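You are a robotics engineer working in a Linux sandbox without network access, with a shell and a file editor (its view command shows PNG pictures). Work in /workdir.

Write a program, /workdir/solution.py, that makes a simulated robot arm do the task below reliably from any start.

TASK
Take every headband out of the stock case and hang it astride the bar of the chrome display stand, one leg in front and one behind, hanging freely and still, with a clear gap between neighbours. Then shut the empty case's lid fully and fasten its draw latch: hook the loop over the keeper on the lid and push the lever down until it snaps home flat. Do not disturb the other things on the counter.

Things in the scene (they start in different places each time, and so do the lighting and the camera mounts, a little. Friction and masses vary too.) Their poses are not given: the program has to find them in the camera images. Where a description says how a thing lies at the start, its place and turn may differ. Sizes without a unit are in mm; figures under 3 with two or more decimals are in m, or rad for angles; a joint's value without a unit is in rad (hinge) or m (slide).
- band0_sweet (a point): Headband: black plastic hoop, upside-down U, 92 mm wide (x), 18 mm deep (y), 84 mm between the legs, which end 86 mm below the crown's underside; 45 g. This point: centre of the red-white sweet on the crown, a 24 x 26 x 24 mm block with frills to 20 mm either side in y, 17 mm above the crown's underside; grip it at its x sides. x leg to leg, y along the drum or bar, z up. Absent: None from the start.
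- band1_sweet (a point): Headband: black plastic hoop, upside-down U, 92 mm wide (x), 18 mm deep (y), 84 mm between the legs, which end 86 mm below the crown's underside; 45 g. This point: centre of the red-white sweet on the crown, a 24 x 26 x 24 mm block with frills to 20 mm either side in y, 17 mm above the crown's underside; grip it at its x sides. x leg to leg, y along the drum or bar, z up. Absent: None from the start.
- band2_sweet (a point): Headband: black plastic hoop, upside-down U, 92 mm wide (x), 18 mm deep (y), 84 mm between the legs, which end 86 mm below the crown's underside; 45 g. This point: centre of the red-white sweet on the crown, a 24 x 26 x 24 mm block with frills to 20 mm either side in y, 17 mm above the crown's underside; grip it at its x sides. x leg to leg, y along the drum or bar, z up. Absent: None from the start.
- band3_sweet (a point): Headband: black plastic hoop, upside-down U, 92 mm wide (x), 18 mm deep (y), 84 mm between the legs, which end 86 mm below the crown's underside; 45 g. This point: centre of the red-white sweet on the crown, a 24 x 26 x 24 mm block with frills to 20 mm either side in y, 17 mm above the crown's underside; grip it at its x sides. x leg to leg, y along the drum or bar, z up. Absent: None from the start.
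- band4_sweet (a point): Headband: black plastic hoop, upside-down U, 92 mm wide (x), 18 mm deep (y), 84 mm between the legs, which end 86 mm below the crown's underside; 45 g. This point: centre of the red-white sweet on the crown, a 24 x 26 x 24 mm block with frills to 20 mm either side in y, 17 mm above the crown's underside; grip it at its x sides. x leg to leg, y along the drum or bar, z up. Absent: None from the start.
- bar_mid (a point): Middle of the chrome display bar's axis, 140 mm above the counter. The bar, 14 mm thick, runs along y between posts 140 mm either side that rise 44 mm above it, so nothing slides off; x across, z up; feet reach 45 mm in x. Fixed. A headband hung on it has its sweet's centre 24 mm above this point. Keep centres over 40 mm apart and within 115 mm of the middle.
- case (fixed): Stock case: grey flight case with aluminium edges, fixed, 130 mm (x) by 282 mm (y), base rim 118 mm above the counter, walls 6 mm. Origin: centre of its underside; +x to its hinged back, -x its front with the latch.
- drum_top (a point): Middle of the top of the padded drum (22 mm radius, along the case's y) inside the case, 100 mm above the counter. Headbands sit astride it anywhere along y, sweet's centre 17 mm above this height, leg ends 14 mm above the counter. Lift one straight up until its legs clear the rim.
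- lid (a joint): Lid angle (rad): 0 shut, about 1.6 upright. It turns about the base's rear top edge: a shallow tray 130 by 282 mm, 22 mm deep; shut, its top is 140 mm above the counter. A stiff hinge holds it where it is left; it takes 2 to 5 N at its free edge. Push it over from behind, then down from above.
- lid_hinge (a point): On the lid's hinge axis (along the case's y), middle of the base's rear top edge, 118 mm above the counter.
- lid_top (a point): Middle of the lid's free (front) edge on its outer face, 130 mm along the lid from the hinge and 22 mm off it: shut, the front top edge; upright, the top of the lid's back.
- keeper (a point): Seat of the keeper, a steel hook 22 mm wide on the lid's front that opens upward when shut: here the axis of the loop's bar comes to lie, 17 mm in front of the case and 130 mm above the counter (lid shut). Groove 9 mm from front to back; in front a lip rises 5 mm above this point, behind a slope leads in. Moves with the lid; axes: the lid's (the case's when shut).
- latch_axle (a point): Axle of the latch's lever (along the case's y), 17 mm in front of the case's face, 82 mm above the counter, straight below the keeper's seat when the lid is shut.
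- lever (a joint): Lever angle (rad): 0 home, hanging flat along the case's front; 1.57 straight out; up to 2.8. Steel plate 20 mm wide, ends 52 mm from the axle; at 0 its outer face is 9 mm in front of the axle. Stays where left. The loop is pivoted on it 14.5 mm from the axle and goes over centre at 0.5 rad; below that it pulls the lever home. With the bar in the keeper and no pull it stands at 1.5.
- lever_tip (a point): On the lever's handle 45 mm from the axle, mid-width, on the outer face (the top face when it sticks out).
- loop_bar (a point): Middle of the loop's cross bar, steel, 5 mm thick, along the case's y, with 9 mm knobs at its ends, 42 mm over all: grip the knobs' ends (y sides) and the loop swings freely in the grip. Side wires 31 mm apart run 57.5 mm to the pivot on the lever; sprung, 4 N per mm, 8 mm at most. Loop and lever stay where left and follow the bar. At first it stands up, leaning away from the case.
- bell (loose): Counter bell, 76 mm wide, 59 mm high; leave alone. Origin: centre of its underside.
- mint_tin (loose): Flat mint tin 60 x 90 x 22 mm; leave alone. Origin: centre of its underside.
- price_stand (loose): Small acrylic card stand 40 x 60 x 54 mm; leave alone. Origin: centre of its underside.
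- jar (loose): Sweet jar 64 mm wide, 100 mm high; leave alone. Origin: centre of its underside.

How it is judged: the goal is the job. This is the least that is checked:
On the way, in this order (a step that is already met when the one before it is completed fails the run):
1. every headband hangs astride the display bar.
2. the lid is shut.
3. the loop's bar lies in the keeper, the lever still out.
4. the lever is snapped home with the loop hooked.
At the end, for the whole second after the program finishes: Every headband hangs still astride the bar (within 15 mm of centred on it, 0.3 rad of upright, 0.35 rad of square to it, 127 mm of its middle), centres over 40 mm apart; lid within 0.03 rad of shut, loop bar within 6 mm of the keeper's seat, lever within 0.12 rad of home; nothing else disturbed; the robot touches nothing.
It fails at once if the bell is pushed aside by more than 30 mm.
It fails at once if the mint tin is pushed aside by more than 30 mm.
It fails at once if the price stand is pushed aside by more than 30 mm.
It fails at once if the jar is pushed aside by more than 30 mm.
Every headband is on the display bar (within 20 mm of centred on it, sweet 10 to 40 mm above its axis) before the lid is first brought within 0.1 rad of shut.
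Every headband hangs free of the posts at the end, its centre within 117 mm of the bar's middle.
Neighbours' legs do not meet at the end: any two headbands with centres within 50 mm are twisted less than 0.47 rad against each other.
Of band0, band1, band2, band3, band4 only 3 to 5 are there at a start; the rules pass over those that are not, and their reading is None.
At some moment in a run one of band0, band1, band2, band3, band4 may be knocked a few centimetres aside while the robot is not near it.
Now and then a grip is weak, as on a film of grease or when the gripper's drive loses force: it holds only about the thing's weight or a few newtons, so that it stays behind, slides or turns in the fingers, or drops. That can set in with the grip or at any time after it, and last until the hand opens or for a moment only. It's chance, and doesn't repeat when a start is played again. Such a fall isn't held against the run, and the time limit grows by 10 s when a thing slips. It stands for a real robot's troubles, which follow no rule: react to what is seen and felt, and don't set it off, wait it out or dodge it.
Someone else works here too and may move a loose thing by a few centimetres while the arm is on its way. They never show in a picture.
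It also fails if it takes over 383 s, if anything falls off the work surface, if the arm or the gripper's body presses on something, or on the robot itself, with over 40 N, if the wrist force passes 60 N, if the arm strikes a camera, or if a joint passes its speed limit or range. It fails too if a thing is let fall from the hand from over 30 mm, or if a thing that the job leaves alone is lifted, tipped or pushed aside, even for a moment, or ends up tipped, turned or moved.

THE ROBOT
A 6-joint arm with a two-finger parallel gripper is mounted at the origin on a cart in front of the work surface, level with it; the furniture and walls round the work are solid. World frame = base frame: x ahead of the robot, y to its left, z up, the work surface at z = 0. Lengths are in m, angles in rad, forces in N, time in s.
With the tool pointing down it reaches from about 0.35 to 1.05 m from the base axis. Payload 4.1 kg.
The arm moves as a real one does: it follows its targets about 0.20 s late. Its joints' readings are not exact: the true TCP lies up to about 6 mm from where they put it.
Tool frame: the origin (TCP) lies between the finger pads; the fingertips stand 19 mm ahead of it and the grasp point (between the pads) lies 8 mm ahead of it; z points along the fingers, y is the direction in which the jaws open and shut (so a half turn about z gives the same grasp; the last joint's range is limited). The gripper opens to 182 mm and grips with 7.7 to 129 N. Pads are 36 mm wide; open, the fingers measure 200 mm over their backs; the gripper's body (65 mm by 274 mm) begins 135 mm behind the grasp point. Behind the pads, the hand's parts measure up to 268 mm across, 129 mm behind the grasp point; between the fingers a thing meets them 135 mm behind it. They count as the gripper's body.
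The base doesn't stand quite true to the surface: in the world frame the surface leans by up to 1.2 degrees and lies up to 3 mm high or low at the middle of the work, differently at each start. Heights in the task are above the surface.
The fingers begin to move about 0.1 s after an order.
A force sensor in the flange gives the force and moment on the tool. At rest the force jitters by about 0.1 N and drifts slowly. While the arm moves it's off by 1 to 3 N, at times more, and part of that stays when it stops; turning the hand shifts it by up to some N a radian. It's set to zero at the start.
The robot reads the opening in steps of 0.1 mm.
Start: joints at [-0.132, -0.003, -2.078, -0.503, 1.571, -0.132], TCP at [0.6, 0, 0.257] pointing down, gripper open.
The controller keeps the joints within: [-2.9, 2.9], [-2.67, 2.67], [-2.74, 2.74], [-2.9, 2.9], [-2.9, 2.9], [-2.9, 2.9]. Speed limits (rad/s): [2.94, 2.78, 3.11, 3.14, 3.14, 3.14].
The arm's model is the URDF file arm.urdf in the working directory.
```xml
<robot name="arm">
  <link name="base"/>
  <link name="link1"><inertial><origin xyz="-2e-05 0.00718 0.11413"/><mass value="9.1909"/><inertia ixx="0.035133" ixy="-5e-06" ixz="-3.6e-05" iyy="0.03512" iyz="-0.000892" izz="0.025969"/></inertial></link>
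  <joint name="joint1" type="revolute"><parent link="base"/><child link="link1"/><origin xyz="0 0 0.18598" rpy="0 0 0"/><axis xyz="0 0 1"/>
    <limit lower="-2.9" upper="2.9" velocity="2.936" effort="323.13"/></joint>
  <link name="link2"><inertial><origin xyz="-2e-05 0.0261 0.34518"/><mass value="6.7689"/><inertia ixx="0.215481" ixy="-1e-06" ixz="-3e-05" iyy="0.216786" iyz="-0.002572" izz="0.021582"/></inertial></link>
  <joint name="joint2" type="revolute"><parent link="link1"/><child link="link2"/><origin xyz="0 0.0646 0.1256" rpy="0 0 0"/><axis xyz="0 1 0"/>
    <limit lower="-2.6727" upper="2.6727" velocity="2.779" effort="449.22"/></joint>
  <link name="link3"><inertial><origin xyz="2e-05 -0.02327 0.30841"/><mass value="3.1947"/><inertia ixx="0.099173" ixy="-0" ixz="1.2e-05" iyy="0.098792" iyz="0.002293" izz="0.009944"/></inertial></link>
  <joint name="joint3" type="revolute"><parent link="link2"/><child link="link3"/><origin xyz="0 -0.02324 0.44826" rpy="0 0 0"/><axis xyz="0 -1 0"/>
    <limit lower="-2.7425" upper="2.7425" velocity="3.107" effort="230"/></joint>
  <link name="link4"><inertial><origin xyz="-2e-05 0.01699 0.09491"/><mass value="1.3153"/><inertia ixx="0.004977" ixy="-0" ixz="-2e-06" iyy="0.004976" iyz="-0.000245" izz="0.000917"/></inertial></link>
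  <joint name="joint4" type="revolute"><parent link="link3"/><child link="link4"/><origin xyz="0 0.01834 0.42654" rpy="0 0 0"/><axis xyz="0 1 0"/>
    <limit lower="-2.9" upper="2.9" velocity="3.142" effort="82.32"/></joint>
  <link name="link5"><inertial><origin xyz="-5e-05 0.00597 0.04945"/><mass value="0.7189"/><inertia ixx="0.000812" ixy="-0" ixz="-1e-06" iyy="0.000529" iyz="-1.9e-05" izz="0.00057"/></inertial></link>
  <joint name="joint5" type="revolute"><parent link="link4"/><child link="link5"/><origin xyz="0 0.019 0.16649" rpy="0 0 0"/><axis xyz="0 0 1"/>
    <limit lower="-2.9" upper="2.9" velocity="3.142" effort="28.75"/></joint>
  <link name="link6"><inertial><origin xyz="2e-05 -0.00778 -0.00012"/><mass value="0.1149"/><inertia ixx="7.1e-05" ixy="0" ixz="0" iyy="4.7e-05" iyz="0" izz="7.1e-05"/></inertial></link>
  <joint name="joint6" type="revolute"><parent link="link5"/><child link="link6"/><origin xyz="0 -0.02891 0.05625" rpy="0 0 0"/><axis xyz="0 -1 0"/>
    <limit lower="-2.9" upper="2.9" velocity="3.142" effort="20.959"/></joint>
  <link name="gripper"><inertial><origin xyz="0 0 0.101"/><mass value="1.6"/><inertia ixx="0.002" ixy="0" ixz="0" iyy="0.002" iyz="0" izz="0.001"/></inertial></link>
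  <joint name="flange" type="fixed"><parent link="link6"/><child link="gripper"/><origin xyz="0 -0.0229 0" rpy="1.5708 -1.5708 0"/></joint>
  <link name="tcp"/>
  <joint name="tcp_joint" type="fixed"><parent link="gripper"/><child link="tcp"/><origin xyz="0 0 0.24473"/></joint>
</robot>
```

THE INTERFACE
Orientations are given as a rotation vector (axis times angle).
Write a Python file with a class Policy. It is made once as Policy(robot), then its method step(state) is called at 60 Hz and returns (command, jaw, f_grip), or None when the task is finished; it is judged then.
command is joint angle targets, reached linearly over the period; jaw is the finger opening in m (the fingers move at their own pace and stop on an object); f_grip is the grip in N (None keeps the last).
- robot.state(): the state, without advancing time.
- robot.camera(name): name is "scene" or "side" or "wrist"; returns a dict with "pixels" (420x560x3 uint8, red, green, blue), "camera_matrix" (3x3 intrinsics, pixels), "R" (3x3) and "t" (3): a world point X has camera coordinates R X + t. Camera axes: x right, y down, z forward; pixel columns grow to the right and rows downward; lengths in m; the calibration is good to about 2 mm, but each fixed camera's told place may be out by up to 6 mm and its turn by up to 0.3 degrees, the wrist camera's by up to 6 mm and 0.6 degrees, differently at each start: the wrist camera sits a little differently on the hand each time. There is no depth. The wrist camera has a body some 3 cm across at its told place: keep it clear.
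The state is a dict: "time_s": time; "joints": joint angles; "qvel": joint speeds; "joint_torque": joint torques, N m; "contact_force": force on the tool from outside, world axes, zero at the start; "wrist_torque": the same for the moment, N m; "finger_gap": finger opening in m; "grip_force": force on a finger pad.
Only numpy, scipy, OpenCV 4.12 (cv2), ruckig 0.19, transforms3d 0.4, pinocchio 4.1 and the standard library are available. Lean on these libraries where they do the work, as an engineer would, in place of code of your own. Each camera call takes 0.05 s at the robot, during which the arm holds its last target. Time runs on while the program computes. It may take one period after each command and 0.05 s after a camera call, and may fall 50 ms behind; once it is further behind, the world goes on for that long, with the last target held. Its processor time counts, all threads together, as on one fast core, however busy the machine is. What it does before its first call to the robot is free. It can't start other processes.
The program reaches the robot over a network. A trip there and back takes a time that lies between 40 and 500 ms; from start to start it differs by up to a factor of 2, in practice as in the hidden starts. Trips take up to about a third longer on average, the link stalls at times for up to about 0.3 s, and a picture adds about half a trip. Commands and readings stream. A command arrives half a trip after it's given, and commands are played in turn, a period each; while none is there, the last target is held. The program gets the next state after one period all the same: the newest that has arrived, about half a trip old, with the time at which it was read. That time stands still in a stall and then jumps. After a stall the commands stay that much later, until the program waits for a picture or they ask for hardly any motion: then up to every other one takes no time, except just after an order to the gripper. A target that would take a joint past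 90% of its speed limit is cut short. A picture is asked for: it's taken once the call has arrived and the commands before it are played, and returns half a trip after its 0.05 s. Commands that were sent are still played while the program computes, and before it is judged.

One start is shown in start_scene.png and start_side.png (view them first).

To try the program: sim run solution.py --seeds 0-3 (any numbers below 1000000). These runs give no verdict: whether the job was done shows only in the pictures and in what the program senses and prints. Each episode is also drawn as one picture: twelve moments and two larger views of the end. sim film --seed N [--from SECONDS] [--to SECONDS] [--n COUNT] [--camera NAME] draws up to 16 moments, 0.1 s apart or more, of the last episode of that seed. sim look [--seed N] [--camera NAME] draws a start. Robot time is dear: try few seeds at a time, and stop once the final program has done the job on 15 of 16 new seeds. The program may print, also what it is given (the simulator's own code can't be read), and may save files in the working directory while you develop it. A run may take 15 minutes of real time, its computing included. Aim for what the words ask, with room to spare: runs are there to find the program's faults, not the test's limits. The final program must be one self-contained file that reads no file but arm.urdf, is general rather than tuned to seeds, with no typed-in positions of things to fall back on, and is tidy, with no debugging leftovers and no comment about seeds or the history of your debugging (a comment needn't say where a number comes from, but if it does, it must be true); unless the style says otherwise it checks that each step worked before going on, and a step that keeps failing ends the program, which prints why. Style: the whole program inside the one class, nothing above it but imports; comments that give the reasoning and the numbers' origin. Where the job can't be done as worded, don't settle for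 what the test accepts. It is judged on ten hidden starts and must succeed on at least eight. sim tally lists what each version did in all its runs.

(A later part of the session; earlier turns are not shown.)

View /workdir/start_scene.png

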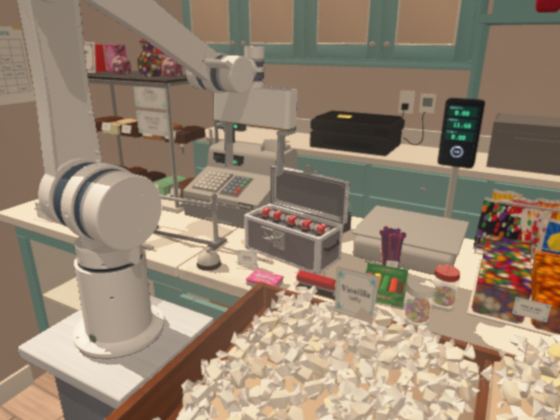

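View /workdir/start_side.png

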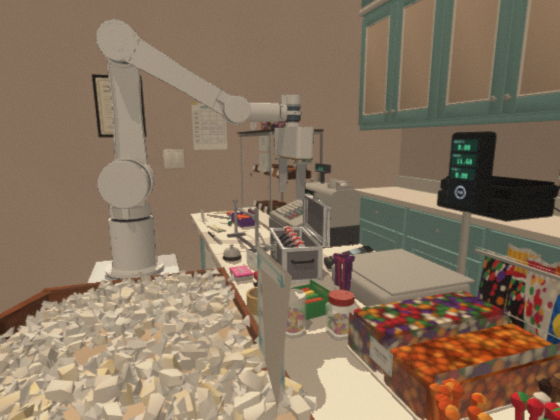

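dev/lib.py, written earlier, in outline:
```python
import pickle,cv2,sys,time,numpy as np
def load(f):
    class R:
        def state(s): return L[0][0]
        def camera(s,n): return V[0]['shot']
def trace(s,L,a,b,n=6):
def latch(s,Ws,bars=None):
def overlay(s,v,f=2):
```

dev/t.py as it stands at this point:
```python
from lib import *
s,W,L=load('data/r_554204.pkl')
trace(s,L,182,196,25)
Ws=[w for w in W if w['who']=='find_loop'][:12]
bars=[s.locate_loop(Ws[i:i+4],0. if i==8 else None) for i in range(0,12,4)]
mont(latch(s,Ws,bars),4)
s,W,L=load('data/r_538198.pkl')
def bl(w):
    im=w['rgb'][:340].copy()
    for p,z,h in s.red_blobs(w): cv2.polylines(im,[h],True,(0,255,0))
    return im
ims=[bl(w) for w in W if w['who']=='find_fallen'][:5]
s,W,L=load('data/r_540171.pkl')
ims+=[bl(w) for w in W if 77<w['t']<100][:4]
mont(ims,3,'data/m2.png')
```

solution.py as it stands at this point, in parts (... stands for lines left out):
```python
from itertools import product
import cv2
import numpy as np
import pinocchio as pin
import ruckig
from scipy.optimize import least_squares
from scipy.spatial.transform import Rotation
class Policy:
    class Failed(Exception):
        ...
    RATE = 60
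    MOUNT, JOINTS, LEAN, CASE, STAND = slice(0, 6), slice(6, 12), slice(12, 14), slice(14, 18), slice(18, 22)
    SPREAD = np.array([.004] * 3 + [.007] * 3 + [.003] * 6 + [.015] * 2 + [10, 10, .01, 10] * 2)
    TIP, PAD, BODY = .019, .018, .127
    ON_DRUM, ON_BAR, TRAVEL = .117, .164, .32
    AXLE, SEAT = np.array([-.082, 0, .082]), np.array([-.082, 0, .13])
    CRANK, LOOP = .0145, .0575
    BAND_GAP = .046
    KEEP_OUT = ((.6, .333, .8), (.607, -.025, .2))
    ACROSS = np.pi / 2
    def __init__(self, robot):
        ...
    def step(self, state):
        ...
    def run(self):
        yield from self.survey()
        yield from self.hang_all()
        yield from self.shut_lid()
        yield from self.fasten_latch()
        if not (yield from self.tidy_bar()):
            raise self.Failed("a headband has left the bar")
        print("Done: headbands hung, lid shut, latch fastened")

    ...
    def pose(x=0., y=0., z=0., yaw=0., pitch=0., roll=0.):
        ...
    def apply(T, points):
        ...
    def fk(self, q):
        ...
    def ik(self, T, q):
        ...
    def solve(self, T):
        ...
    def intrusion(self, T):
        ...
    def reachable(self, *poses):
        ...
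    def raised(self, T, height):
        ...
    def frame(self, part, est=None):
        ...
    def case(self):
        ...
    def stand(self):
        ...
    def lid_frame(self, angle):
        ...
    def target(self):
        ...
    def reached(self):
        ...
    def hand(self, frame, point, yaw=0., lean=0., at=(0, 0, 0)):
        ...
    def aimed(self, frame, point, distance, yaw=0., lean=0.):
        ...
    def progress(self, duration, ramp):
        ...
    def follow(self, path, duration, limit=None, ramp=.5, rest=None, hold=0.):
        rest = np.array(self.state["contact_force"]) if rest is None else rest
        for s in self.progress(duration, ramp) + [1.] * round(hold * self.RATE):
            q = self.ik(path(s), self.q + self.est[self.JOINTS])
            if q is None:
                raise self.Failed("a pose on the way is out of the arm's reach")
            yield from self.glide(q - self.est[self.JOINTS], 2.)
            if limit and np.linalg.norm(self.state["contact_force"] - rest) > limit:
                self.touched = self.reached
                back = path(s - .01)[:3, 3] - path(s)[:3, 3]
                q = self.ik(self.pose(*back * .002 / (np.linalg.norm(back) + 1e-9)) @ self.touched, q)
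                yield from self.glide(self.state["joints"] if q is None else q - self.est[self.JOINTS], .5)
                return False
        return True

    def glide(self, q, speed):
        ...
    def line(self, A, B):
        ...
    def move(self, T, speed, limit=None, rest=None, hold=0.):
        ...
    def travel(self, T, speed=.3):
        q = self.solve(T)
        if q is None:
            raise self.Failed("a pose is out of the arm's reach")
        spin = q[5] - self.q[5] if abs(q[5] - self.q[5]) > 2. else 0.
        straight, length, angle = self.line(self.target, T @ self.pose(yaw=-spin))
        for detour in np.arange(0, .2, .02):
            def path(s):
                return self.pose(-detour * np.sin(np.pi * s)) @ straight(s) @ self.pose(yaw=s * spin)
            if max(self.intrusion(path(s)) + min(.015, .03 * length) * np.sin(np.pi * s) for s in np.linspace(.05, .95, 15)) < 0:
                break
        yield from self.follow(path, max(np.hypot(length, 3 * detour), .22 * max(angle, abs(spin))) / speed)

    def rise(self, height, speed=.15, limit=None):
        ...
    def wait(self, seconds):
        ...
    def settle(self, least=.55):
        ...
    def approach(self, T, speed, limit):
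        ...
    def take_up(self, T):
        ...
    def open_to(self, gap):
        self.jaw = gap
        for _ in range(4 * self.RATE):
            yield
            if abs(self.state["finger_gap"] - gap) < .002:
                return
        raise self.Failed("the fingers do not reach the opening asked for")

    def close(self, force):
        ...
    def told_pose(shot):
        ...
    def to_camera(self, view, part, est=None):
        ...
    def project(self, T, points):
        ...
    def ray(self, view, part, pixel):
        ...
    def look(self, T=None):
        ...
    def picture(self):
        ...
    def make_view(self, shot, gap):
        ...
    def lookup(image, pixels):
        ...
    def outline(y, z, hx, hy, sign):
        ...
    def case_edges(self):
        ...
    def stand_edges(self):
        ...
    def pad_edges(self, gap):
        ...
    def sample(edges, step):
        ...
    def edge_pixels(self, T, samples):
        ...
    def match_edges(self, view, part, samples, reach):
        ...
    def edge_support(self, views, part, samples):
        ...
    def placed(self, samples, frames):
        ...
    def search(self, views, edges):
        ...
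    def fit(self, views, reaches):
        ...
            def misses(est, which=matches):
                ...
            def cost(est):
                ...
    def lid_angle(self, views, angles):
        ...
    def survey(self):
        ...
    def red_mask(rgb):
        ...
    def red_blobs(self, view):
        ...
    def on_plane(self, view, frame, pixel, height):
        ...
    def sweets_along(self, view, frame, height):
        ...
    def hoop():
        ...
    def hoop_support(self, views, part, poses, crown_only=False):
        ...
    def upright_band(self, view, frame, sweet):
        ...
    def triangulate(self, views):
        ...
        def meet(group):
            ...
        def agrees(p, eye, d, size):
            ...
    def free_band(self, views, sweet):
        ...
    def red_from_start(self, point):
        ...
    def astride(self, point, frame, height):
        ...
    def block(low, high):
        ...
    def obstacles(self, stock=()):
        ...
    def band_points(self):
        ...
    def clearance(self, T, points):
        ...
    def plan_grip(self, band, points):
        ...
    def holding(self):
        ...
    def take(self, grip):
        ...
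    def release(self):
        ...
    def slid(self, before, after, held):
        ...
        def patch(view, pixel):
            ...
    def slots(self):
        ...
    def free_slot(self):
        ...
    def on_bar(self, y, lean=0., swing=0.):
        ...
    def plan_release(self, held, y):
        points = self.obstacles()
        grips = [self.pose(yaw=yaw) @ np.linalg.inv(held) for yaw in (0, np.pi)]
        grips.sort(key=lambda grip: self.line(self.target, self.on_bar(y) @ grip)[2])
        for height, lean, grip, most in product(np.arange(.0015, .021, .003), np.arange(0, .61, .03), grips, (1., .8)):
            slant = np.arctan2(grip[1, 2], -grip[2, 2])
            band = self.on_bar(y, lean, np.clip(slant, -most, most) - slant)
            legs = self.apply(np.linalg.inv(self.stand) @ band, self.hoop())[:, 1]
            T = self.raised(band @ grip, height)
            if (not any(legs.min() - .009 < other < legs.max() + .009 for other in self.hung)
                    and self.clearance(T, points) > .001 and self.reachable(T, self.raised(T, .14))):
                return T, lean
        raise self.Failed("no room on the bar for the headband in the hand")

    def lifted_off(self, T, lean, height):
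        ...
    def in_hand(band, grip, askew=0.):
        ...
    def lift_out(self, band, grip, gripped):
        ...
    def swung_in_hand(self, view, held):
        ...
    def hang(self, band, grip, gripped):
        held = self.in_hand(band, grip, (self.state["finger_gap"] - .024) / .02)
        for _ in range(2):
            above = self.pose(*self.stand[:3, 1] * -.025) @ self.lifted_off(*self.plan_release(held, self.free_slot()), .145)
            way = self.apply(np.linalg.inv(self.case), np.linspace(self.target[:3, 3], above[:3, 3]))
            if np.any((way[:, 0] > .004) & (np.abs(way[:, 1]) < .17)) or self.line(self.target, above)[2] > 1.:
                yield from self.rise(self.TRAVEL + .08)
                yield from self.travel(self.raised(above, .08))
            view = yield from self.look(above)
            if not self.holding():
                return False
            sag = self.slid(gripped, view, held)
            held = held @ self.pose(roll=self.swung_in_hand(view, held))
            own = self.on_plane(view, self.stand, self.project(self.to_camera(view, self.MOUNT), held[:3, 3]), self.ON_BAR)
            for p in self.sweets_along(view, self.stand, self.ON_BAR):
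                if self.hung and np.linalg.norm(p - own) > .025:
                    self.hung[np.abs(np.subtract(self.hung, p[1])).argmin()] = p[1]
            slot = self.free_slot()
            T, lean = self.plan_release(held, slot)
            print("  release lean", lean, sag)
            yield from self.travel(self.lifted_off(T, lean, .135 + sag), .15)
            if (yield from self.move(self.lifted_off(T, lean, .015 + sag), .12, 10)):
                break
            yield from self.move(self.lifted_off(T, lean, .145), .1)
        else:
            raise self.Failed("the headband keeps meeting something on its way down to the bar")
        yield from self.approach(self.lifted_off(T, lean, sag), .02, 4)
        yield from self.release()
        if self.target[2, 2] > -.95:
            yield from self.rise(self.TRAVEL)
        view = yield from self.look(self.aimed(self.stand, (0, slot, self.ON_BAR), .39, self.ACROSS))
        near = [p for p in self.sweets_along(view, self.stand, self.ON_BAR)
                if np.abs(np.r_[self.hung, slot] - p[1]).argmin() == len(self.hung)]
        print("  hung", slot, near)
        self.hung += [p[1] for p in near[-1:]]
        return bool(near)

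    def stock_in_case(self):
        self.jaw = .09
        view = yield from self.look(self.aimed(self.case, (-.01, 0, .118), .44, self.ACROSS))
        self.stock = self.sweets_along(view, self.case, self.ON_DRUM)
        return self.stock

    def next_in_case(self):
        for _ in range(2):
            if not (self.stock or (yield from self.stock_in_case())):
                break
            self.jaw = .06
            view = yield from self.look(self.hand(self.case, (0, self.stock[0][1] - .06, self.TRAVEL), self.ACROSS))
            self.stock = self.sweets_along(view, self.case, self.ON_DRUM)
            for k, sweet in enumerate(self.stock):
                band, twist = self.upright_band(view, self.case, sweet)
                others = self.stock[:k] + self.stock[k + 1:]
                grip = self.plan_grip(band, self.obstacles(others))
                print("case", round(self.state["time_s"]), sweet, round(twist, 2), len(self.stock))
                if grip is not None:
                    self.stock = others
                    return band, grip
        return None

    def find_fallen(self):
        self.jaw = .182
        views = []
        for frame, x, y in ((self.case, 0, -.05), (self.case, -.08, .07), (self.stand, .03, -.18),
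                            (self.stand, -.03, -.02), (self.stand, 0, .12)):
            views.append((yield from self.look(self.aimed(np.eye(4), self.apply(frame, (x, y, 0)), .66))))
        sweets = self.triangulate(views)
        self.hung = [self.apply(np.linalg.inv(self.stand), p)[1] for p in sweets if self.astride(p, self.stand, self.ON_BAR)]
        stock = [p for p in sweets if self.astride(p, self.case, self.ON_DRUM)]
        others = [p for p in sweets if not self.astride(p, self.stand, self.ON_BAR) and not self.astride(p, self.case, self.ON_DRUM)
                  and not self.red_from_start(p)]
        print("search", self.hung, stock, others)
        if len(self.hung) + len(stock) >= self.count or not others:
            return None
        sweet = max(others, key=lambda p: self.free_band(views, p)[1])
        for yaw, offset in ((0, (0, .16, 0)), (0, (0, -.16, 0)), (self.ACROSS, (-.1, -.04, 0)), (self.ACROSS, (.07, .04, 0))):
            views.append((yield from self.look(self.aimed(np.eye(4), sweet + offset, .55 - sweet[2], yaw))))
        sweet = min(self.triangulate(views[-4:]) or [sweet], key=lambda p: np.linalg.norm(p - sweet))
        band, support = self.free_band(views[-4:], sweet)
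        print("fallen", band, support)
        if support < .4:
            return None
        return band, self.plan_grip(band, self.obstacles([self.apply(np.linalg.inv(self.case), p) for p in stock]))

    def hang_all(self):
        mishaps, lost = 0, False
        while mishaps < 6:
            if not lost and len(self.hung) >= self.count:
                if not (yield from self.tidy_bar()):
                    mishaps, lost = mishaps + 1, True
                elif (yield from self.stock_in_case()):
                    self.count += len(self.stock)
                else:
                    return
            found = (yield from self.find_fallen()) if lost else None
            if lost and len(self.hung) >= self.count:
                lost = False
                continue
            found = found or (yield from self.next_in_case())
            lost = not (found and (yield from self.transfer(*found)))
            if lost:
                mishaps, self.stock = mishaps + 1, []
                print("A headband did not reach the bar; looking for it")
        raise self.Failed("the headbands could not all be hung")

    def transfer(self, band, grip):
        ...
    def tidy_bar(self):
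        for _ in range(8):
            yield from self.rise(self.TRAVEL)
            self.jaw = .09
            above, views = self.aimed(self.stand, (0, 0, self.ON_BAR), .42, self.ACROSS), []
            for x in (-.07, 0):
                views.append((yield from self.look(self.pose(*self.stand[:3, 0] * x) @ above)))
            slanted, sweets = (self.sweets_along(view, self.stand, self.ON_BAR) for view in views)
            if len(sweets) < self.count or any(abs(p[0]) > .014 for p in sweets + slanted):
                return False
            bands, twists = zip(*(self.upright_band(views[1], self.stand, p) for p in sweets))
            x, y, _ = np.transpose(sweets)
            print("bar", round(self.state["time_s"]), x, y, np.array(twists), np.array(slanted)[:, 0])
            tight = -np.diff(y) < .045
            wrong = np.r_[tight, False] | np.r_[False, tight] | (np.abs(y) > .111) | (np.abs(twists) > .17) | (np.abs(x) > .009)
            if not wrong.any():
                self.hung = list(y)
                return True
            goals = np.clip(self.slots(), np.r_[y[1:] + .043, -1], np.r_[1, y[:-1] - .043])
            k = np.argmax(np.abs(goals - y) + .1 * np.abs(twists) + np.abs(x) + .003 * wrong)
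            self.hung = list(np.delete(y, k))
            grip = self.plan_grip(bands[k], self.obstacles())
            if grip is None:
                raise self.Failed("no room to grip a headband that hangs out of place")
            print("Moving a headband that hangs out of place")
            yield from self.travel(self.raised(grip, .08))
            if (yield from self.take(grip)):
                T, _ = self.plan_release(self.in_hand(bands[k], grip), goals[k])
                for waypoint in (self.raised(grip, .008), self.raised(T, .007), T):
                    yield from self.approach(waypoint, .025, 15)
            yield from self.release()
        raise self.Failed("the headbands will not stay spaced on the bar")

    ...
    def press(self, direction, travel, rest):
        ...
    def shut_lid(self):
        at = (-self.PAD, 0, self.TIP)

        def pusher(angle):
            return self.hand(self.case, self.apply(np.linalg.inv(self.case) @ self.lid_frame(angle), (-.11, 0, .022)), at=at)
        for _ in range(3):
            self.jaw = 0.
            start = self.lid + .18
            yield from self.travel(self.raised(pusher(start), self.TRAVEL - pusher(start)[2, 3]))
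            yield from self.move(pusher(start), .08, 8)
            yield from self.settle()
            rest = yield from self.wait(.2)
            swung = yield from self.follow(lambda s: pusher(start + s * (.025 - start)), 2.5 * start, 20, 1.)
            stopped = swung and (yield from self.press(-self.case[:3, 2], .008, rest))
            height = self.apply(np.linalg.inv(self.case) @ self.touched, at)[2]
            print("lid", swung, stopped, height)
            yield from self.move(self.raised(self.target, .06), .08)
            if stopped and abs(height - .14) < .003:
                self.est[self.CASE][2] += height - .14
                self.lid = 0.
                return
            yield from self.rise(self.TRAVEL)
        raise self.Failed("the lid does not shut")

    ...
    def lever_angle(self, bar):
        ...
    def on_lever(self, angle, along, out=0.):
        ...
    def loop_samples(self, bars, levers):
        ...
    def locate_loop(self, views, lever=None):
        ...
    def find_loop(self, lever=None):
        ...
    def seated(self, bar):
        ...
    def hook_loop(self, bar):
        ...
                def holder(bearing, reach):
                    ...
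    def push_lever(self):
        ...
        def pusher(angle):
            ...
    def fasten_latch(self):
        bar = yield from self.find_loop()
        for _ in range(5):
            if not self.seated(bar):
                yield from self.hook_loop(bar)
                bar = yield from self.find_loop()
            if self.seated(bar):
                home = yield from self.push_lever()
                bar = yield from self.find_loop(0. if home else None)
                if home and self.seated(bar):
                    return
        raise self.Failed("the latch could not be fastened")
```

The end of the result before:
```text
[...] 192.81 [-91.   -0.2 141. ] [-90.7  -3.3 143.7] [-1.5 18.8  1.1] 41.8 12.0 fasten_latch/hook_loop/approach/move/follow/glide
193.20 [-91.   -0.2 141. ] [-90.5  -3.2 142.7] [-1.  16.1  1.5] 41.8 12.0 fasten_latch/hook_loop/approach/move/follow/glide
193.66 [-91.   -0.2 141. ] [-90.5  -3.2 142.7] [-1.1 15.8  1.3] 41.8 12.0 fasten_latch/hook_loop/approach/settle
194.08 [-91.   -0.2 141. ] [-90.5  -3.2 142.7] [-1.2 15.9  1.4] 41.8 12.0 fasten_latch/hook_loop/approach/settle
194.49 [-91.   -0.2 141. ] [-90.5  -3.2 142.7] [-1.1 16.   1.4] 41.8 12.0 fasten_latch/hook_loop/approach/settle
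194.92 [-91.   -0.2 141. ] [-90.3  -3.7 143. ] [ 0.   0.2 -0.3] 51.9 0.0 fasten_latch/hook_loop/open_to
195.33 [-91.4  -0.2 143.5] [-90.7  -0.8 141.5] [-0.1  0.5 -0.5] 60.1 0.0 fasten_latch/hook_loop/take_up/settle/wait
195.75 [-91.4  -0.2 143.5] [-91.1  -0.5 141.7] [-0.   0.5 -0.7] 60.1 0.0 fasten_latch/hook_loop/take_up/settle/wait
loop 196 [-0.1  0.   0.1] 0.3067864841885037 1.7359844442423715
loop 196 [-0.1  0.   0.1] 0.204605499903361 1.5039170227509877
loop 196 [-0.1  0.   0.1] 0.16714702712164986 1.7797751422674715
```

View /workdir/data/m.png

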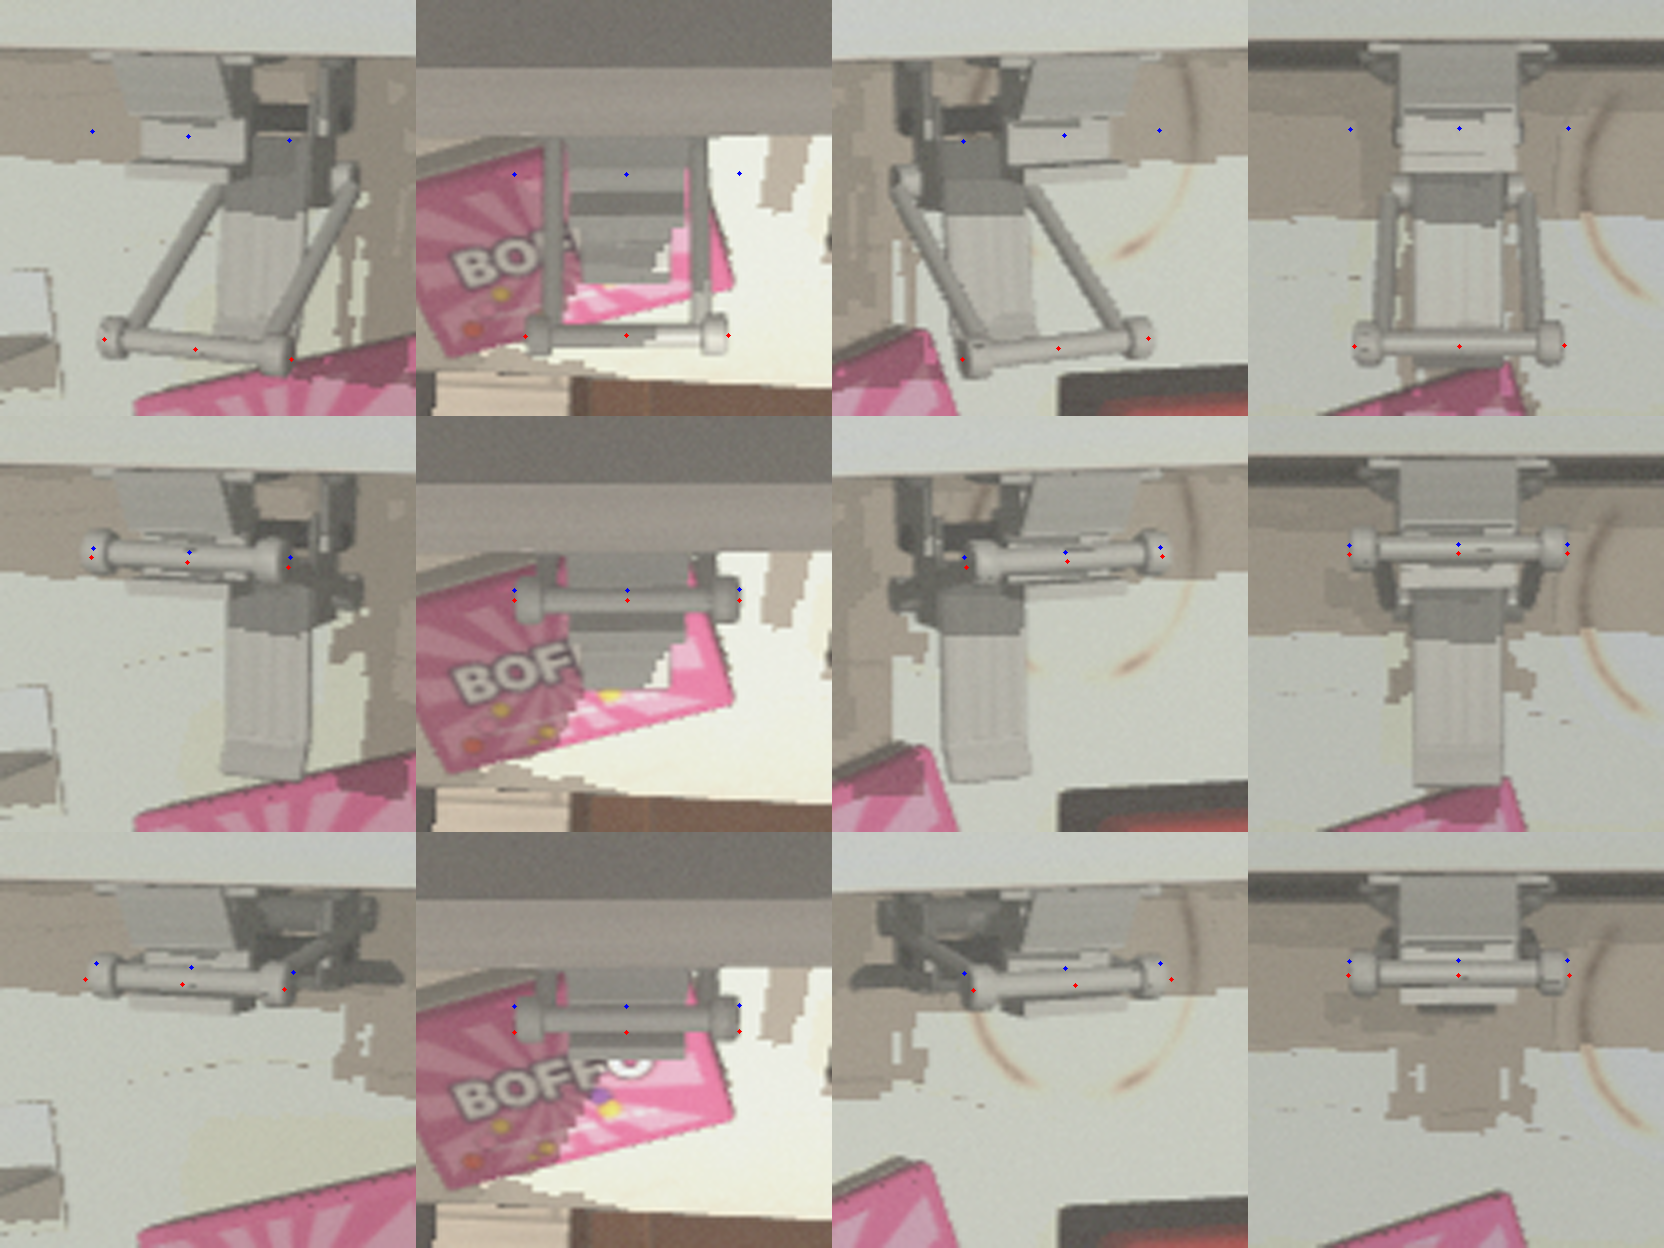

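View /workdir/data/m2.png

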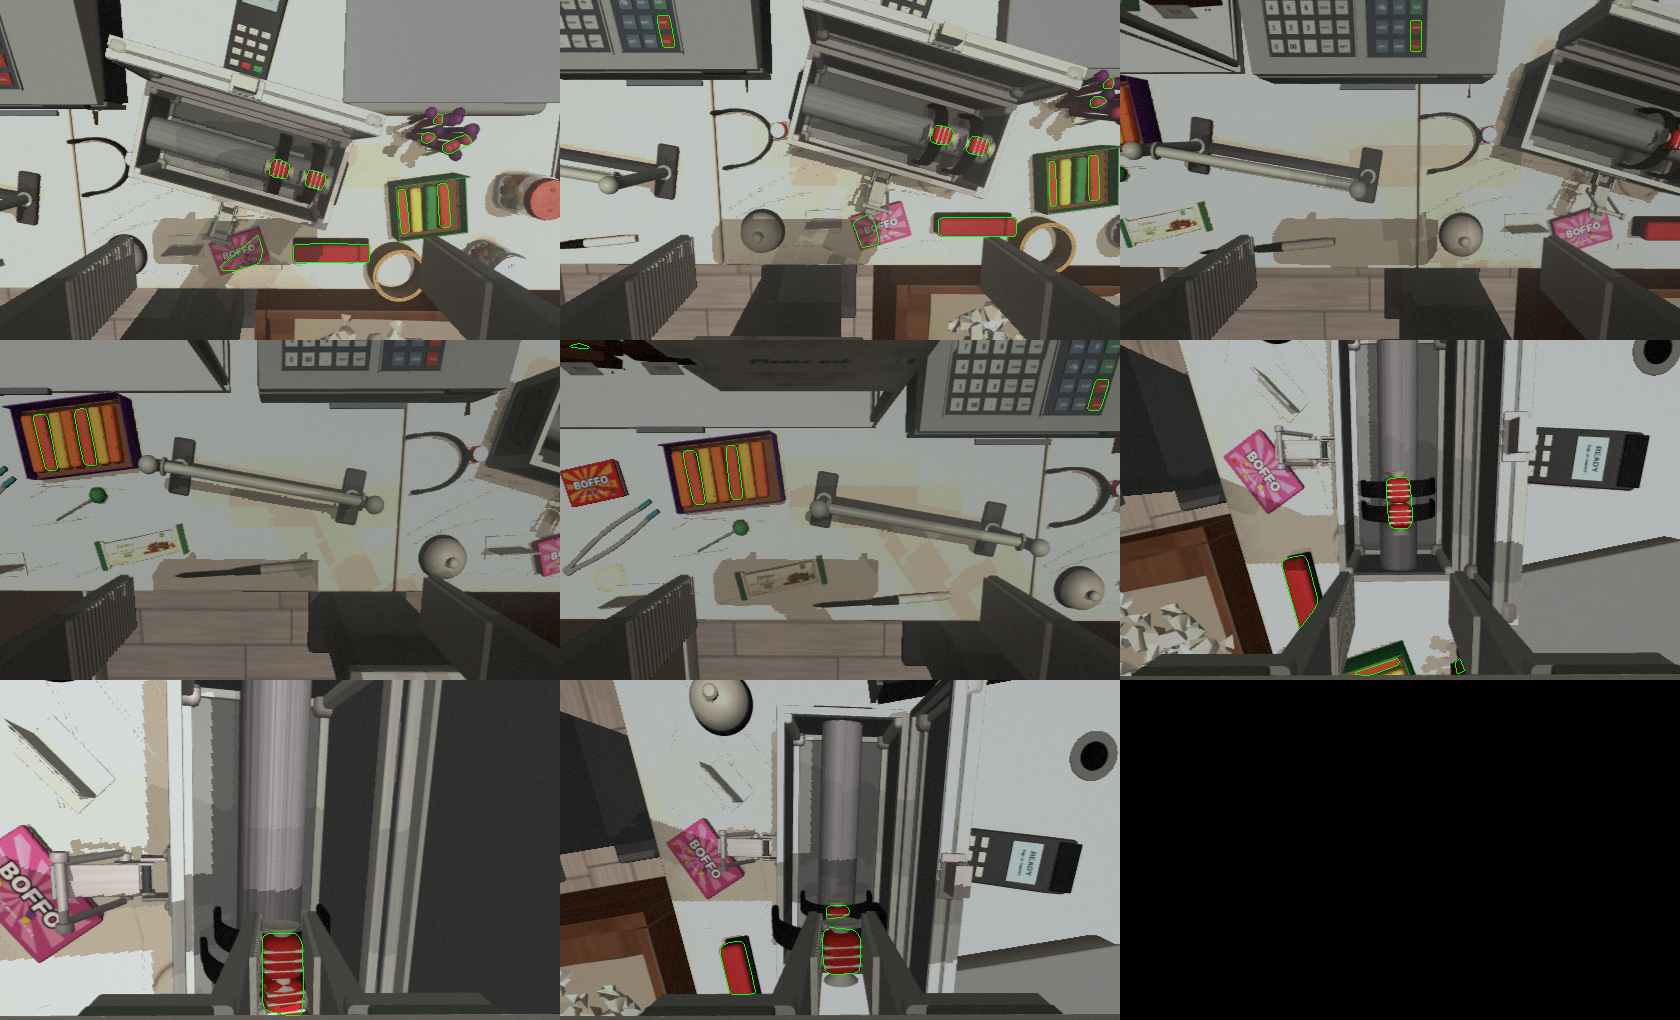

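```bash
cd /workdir; cat > dev/t.py <<'E'
from lib import *
import glob
def support(s,views,samples,soft,col,d):
    tot=0
    for v in views:
        _,u,t,n=s.edge_pixels(s.to_camera(v,s.CASE),samples)
        ims=[cv2.GaussianBlur(np.log(c.astype('f4')+10),(0,0),.7) for c in cv2.split(v['rgb'])[:2]] if col else [v['log']]
        a,b=(np.max([np.abs(s.lookup(i,u+d*w)-s.lookup(i,u-d*w)) for i in ims],0) for w in (n,t))
        tot=tot+((a-b)/(np.hypot(a,b)+soft)).mean(1)
    return tot/4
def samples(s,bars,levers,var):
    wire=s.on_lever(levers-.5,s.CRANK)-bars;along=wire/np.linalg.norm(wire,axis=1,keepdims=True)
    ey,ones=np.tile([0.,1,0],(len(bars),1)),np.ones((len(bars),1));ex=ey[:,[1,0,2]]
    rows=[(bars+y*ey,ey,.0025) for y in (-.012,-.004,.004,.012)]+[(bars+y*ey,ey,.0045) for y in (-.019,-.017,.017,.019)]
    rows+=[(bars+y*ey+k*wire,along,.002) for y in (-.0155,.0155) for k in (.15,.35,.55,.75)]
    o=[np.c_[p,d,sd*r*ones,0*ones] for p,d,r in rows for sd in (-1,1)]
    o+=[np.c_[bars+y*ey+x*ex,ex,0*ones,0*ones] for y in (-.0215,.0215) for x in (-.002,0,.002)]*var
    return np.stack(o,1)
for f in sorted(glob.glob('data/r_*')):
    s,W,L=load(f);Ws=[w for w in W if w['who']=='find_loop']
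    if len(Ws)<12 or '561174' in f: continue
    for i in range(0,len(Ws),4):
        o=[]
        bars=np.mgrid[-.135:-.072:.001,0:1,.115:.145:.001].reshape(3,-1).T
        lev=np.zeros(len(bars)) if i in (8,12,16) else s.lever_angle(bars)
        for soft,col,var,d in ((.2,0,0,1),(.1,0,0,1),(.1,0,1,1),(.1,0,2,1),(.06,0,2,.7)):
            u=support(s,Ws[i:i+4],samples(s,bars,lev,var) if var else s.loop_samples(bars,lev),soft,col,d);k=u.argmax()
            o.append('%.0f %.0f %.2f'%(bars[k,0]*1e3,bars[k,2]*1e3,u[np.linalg.norm(bars-bars[k],axis=1)>.0035].max()/u[k]))
        print(f[7:13],i//4,' | '.join(o))
E
OPENBLAS_NUM_THREADS=1 python3 dev/t.py
```

```text
540171 0 -120 129 0.93 | -120 129 0.93 | -119 130 0.97 | -118 133 0.95 | -118 133 0.96
540171 1 -83 131 0.89 | -83 131 0.89 | -81 133 0.85 | -83 134 0.83 | -83 134 0.82
540171 2 -84 129 0.81 | -84 129 0.80 | -84 134 0.98 | -84 134 0.90 | -84 134 0.88
541180 0 -122 128 0.89 | -122 129 0.86 | -121 130 0.88 | -121 129 0.86 | -121 129 0.84
541180 1 -82 130 0.84 | -82 130 0.85 | -81 133 0.80 | -81 133 0.79 | -81 133 0.79
541180 2 -84 131 0.80 | -84 131 0.83 | -85 130 0.98 | -84 134 0.91 | -84 132 0.81
548200 0 -111 135 0.85 | -111 135 0.86 | -111 135 0.87 | -111 135 0.88 | -110 136 0.82
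548200 1 -83 131 0.90 | -83 131 0.91 | -81 133 0.79 | -81 134 0.79 | -81 134 0.79
548200 2 -84 130 0.85 | -84 130 0.86 | -84 132 0.81 | -84 132 0.82 | -84 132 0.80
554204 0 -124 127 0.97 | -125 127 0.99 | -124 127 0.91 | -124 127 0.92 | -124 127 0.94
554204 1 -84 131 0.97 | -84 131 0.98 | -81 134 0.89 | -81 134 0.87 | -81 134 0.87
554204 2 -85 134 0.99 | -85 134 0.98 | -85 131 0.96 | -83 134 0.95 | -83 134 0.98
554204 3 -84 129 0.89 | -83 131 0.90 | -83 133 0.97 | -83 133 0.86 | -83 133 0.84
554204 4 -83 131 0.95 | -83 131 0.95 | -83 133 0.83 | -83 133 0.76 | -83 133 0.77
557150 0 -124 127 0.80 | -124 127 0.84 | -124 128 0.80 | -124 128 0.80 | -124 128 0.77
557150 1 -83 132 0.88 | -83 132 0.92 | -83 132 0.89 | -83 132 0.87 | -82 133 0.87
557150 2 -84 130 0.81 | -84 130 0.84 | -85 131 0.76 | -85 131 0.82 | -85 131 0.82
557183 0 -115 134 0.76 | -115 134 0.79 | -115 134 0.77 | -115 134 0.83 | -115 134 0.82
557183 1 -83 132 0.93 | -83 132 0.91 | -83 135 0.83 | -82 136 0.80 | -82 135 0.84
557183 2 -84 129 0.97 | -85 133 1.00 | -85 133 0.83 | -85 133 0.77 | -85 133 0.77
```

```bash
cd /workdir; python3 - <<'E'
s=open('dev/t.py').read()
s=s.replace("""    o+=[np.c_[bars+y*ey+x*ex,ex,0*ones,0*ones] for y in (-.0215,.0215) for x in (-.002,0,.002)]*var
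""","""    ys={1:(-.021,.021),2:(-.021,.021,-.0155,.0155),3:(-.021,.021,-.0155,.0155),4:(-.021,.021,-.016,.016)}[var]
    A=np.arange(8)*np.pi/4 if var<3 else np.array([-1.5,-1,-.5,0,.5,1,1.5])
    o+=[np.c_[bars+(.0045*np.sin(a),y,.0045*np.cos(a)),ones*(np.cos(a),0,-np.sin(a),0,0)] for y in ys for a in A]
""").replace("((.2,0,0,1),(.1,0,0,1),(.1,0,1,1),(.1,0,2,1),(.06,0,2,.7))","((.1,0,1,1),(.1,0,2,1),(.1,0,3,1),(.1,0,4,1),(.06,0,4,.7),(.1,1,4,1))")
open('dev/t.py','w').write(s)
E
OPENBLAS_NUM_THREADS=1 python3 dev/t.py
```

```text
540171 0 -119 130 0.79 | -119 130 0.81 | -119 129 0.73 | -119 129 0.70 | -119 129 0.71 | -119 129 0.68
540171 1 -83 131 0.84 | -82 132 0.83 | -83 131 0.74 | -83 131 0.62 | -83 131 0.63 | -83 131 0.62
540171 2 -85 129 0.85 | -85 130 0.88 | -85 130 0.68 | -85 130 0.66 | -85 130 0.66 | -85 130 0.64
541180 0 -121 129 0.76 | -121 130 0.78 | -121 129 0.72 | -121 129 0.71 | -121 129 0.71 | -121 129 0.69
541180 1 -81 130 0.76 | -81 131 0.73 | -81 131 0.69 | -81 130 0.62 | -81 130 0.62 | -81 130 0.63
541180 2 -85 130 0.75 | -85 130 0.71 | -85 130 0.64 | -84 130 0.61 | -85 130 0.61 | -84 130 0.61
548200 0 -111 135 0.78 | -111 135 0.74 | -111 135 0.76 | -111 135 0.78 | -111 135 0.74 | -110 135 0.70
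548200 1 -81 133 0.87 | -82 132 0.79 | -82 131 0.72 | -82 131 0.67 | -82 131 0.65 | -82 131 0.65
548200 2 -84 131 0.73 | -84 132 0.81 | -84 131 0.74 | -84 130 0.63 | -84 130 0.62 | -84 130 0.63
554204 0 -124 127 0.79 | -124 127 0.71 | -124 127 0.74 | -124 127 0.70 | -124 127 0.69 | -124 127 0.71
554204 1 -85 131 0.97 | -83 131 0.80 | -84 131 0.74 | -84 131 0.68 | -84 131 0.67 | -83 131 0.67
554204 2 -85 130 0.81 | -85 130 0.83 | -85 130 0.75 | -85 130 0.80 | -85 129 0.82 | -85 130 0.75
554204 3 -84 129 0.83 | -84 130 0.73 | -84 130 0.66 | -84 129 0.67 | -84 129 0.65 | -84 129 0.65
554204 4 -84 129 0.89 | -84 130 0.81 | -84 130 0.69 | -84 129 0.73 | -84 129 0.70 | -84 129 0.72
557150 0 -124 128 0.78 | -124 128 0.79 | -124 127 0.81 | -124 127 0.77 | -124 127 0.78 | -124 127 0.76
557150 1 -83 132 0.87 | -83 131 0.76 | -83 131 0.68 | -83 131 0.67 | -83 131 0.65 | -83 131 0.63
557150 2 -85 130 0.70 | -85 131 0.75 | -85 130 0.65 | -85 130 0.68 | -85 130 0.66 | -85 130 0.66
557183 0 -115 134 0.67 | -115 134 0.67 | -115 134 0.64 | -115 134 0.65 | -115 133 0.65 | -115 134 0.70
557183 1 -82 133 0.75 | -82 133 0.80 | -82 133 0.74 | -82 133 0.68 | -82 133 0.69 | -82 133 0.68
557183 2 -85 130 0.76 | -85 130 0.81 | -85 130 0.66 | -85 130 0.62 | -85 130 0.61 | -85 130 0.62
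```

```bash
cd /workdir; cp solution.py dev/v_prev.py; cat > solution.py <<'E'
from itertools import product

import cv2
import numpy as np
import pinocchio as pin
import ruckig
from scipy.optimize import least_squares
from scipy.spatial.transform import Rotation


class Policy:
    """Hangs the headbands on the display bar, shuts the case and fastens its draw latch.

    The fixed cameras are too far off for a 9 mm groove, so everything is measured with the wrist
    camera. One fit of known edges over eight pictures gives the poses of case and stand together
    with the errors of the camera's mount and of the joints' readings.

    The job is a generator that yields once per control period. Lengths are in m and are the
    task's unless a comment says otherwise. The frames of case and stand have their origin on the
    counter, x to the back and y along the drum or bar; a headband's has its origin in the sweet.
    """

    class Failed(Exception):
        """A step that cannot be made to work; the message says why."""

    RATE = 60

    # Parts of the estimate: camera mount (x, y, z, yaw, pitch, roll), joint offsets, the counter's
    # lean (pitch, roll), case and stand (x, y, z, yaw). SPREAD is how far each is expected to lie
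    # from zero, going by the task's tolerances; 10 leaves a value free.
    MOUNT, JOINTS, LEAN, CASE, STAND = slice(0, 6), slice(6, 12), slice(12, 14), slice(14, 18), slice(18, 22)
    SPREAD = np.array([.004] * 3 + [.007] * 3 + [.003] * 6 + [.015] * 2 + [10, 10, .01, 10] * 2)

    TIP, PAD, BODY = .019, .018, .127  # TCP to fingertips, half a pad's width, TCP to the hand's body
    ON_DRUM, ON_BAR = .117, .164       # height of a sweet's centre
    TRAVEL = .32                       # TCP height: fingertips clear the open lid, carried legs the posts
    ACROSS = np.pi / 2                 # yaw at which the jaws close along x
    BAND_GAP = .046                    # jaws round a sweet: 11 mm to spare on each side
    AXLE, SEAT = np.array([-.082, 0, .082]), np.array([-.082, 0, .13])  # of the latch, in the case's frame
    CRANK, LOOP = .0145, .0575         # axle to the loop's pivot, pivot to the loop's bar

    # Safety zones round the shop's fixed furniture, the tall cabinet and the till: the hand stays
    # out of all that lies beyond x, left of y and below z. Measured beforehand from pictures and,
    # for the cabinet's overhanging top, by touch; 10 to 20 mm are added in x and y.
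    KEEP_OUT = ((.6, .333, .8), (.607, -.025, .2))

    def __init__(self, robot):
        cv2.setNumThreads(1)
        self.robot = robot
        self.model = pin.buildModelFromUrdf("arm.urdf")
        self.data = self.model.createData()
        self.tcp = self.model.getFrameId("tcp")
        self.random = np.random.default_rng(0)
        self.est = np.zeros(len(self.SPREAD))
        self.first_views = []
        self.lid = 0.             # the lid's angle
        self.count = 0            # headbands in all
        self.stock = []           # sweets last seen on the drum, in the case's frame
        self.hung = []            # y of each headband on the bar
        self.touched = np.eye(4)  # pose at which a force last stopped a move
        self.state = robot.state()
        self.q = self.home = np.array(self.state["joints"])
        self.jaw, self.grip = .182, 15.
        shot = robot.camera("wrist")
        self.K = np.array(shot["camera_matrix"])
        self.told_mount = np.linalg.inv(self.told_pose(shot) @ self.fk(self.q))
        self.job = self.run()

    def step(self, state):
        self.state = state
        try:
            next(self.job)
        except StopIteration:
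            return None
        except self.Failed as why:
            print("Stopped:", why)
            return None
        return self.q.copy(), self.jaw, self.grip

    def run(self):
        yield from self.survey()
        yield from self.hang_all()
        yield from self.shut_lid()
        yield from self.fasten_latch()
        # A headband may have been knocked while the arm was at the case.
        if not (yield from self.tidy_bar()):
            raise self.Failed("a headband has left the bar")
        print("Done")

    # ---- Poses and kinematics

    @staticmethod
    def pose(x=0., y=0., z=0., yaw=0., pitch=0., roll=0.):
        T = np.eye(4)
        T[:3, :3] = pin.rpy.rpyToMatrix(float(roll), float(pitch), float(yaw))
        T[:3, 3] = x, y, z
        return T

    @staticmethod
    def apply(T, points):
        return np.asarray(points) @ T[:3, :3].T + T[:3, 3]

    @staticmethod
    def local(frame, points):
        return (np.asarray(points) - frame[:3, 3]) @ frame[:3, :3]

    def fk(self, q):
        pin.framesForwardKinematics(self.model, self.data, q)
        return self.data.oMf[self.tcp].homogeneous.copy()

    def ik(self, T, q):
        """Joints near q that put the TCP at T, or None."""
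        for _ in range(40):
            A = self.fk(q)
            e = np.r_[T[:3, 3] - A[:3, 3], pin.log3(T[:3, :3] @ A[:3, :3].T)]
            if np.abs(e).max() < 1e-5:
                return q if np.all(np.abs(q) < self.model.upperPositionLimit - .03) else None
            J = pin.computeFrameJacobian(self.model, self.data, q, self.tcp, pin.LOCAL_WORLD_ALIGNED)
            dq = np.linalg.solve(J.T @ J + 1e-6 * np.eye(6), J.T @ e)
            q = q + dq / max(1., np.abs(dq).max() / .3)
        return None

    def solve(self, T):
        """Joints for T in the start's posture, with the last joint unwound."""
        q = self.home.copy()
        q[0] += np.arctan2(T[1, 3], T[0, 3])
        heading = np.arctan2(T[1, 0] + T[0, 1], T[0, 0] - T[1, 1])
        q[5] = (q[0] - heading + np.pi) % (2 * np.pi) - np.pi
        return self.ik(T, q)

    def intrusion(self, T):
        """How deep body, fingertips or camera reach into a safety zone; negative when clear."""
        hand = [(x, y, z) for x in (-.0325, .0325) for y in np.linspace(-.137, .137, 15) for z in (-self.BODY, -.23)]
        hand += [(x, y, self.TIP) for x in (-self.PAD, self.PAD) for y in (-.035, .035)]
        hand += [self.told_mount[:3, 3] + (.02, y, 0) for y in (-.02, .02)]
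        p = self.local(self.pose(0, 0, 0, 0, *self.est[self.LEAN]), self.apply(T, hand))
        return max(((p - corner) * (1, 1, -1)).min(1).max() for corner in self.KEEP_OUT)

    def reachable(self, *poses):
        """Whether all poses keep off the safety zones, the joint limits and the wrist's singularity."""
        for T in poses:
            q = self.solve(T) if self.intrusion(T) < 0 else None
            if q is None or np.any(np.abs(q) > self.model.upperPositionLimit - .05) or abs(q[4] - np.pi / 2) > 1.2:
                return False
        return True

    def frame(self, part, est):
        x, y, z, yaw = est[part]
        return self.pose(x, y, z, 0, *est[self.LEAN]) @ self.pose(yaw=yaw)

    @property
    def case(self):
        return self.frame(self.CASE, self.est)

    @property
    def stand(self):
        return self.frame(self.STAND, self.est)

    @property
    def target(self):
        return self.fk(self.q + self.est[self.JOINTS])

    @property
    def reached(self):
        return self.fk(self.state["joints"] + self.est[self.JOINTS])

    def lid_frame(self, angle):
        return self.case @ self.pose(.065, 0, .118, pitch=angle)

    def raised(self, T, height):
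        return self.pose(*self.case[:3, 2] * height) @ T

    def hand(self, frame, point, yaw=0., lean=0., at=(0, 0, 0)):
        """Hand pointing down with its own point `at` on `point` of `frame`, its top leaning to the front."""
        return frame @ self.pose(*point, pitch=-lean) @ self.pose(yaw=yaw, roll=np.pi) @ self.pose(*np.negative(at))

    def aimed(self, frame, point, distance, yaw=0., lean=0.):
        """Pose that shows `point` in the picture's upper half, which the fingers leave free."""
        for d in distance + np.arange(0, .2, .02):
            T = self.hand(frame, point, yaw, lean, self.apply(self.told_mount, (0, -.15 * d, d)))
            while self.intrusion(T) > -.005:
                T[0, 3] -= .005
            if self.reachable(T):
                break
        return T

    # ---- Motion

    def progress(self, duration, ramp):
        """Jerk-limited run from 0 to 1, a value per period; speeding up and slowing down add `ramp` s."""
        task, curve = ruckig.InputParameter(1), ruckig.Trajectory(1)
        speed = 1 / max(duration, .02)
        task.current_position, task.target_position = [0.], [1.]
        task.max_velocity, task.max_acceleration, task.max_jerk = [speed], [2 * speed / ramp], [4 * speed / ramp ** 2]
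        ruckig.Ruckig(1).calculate(task, curve)
        times = np.linspace(0, curve.duration, int(curve.duration * self.RATE) + 2)[1:]
        return [curve.at_time(t)[0][0] for t in times]

    def glide(self, q, speed):
        for self.q in np.linspace(self.q, q, int(np.abs(q - self.q).max() * self.RATE / speed) + 2)[1:]:
            yield

    def follow(self, path, duration, limit=None, ramp=.5, rest=None, hold=0.):
        """Runs along path(0..1); False if the force came to differ from `rest` by `limit` N."""
        rest = np.array(self.state["contact_force"]) if rest is None else rest
        for s in self.progress(duration, ramp) + [1.] * round(hold * self.RATE):
            q = self.ik(path(s), self.q + self.est[self.JOINTS])
            if q is None:
                raise self.Failed("a pose on the way is out of the arm's reach")
            yield from self.glide(q - self.est[self.JOINTS], 2.)
            if limit and np.linalg.norm(self.state["contact_force"] - rest) > limit:
                # The target has run ahead of the arm: take it back to 2 mm short of the touch.
                self.touched = self.reached
                back = path(s - .01)[:3, 3] - path(s)[:3, 3]
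                q = self.ik(self.pose(*back * .002 / (np.linalg.norm(back) + 1e-9)) @ self.touched, q)
                yield from self.glide(self.state["joints"] if q is None else q - self.est[self.JOINTS], .5)
                return False
        return True

    @staticmethod
    def line(A, B):
        """Straight path from pose A to pose B, its length and its turn."""
        shift, turn = B[:3, 3] - A[:3, 3], pin.log3(B[:3, :3] @ A[:3, :3].T)
        return (lambda s: pin.SE3(pin.exp3(s * turn) @ A[:3, :3], A[:3, 3] + s * shift).homogeneous,
                np.linalg.norm(shift), np.linalg.norm(turn))

    def move(self, T, speed, limit=None, rest=None, hold=0.):
        """Straight move; a radian of turn is given the time of 0.22 m."""
        path, length, angle = self.line(self.target, T)
        ramp = .5 if speed > .1 else .3
        return (yield from self.follow(path, max(length, .22 * angle) / speed, limit, ramp, rest, hold))

    def travel(self, T, speed=.3):
        """Move in free space: turns the way the last joint can, and bows out round the safety zones."""
        q = self.solve(T)
        if q is None:
            raise self.Failed("a pose is out of the arm's reach")
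        spin = q[5] - self.q[5] if abs(q[5] - self.q[5]) > 2. else 0.
        straight, length, angle = self.line(self.target, T @ self.pose(yaw=-spin))

        def path(s):
            return self.pose(-detour * np.sin(np.pi * s)) @ straight(s) @ self.pose(yaw=s * spin)
        margin = min(.015, .03 * length)
        for detour in np.arange(0, .2, .02):
            if max(self.intrusion(path(s)) + margin * np.sin(np.pi * s) for s in np.linspace(.05, .95, 15)) < 0:
                break
        yield from self.follow(path, max(np.hypot(length, 3 * detour), .22 * max(angle, abs(spin))) / speed)

    def rise(self, height, limit=None):
        climb = height - self.local(self.case, self.target[:3, 3])[2]
        return climb < .001 or (yield from self.move(self.raised(self.target, climb), .15, limit))

    def approach(self, T, speed, limit):
        """Guarded move that stays on guard until the arm, which lags, has arrived."""
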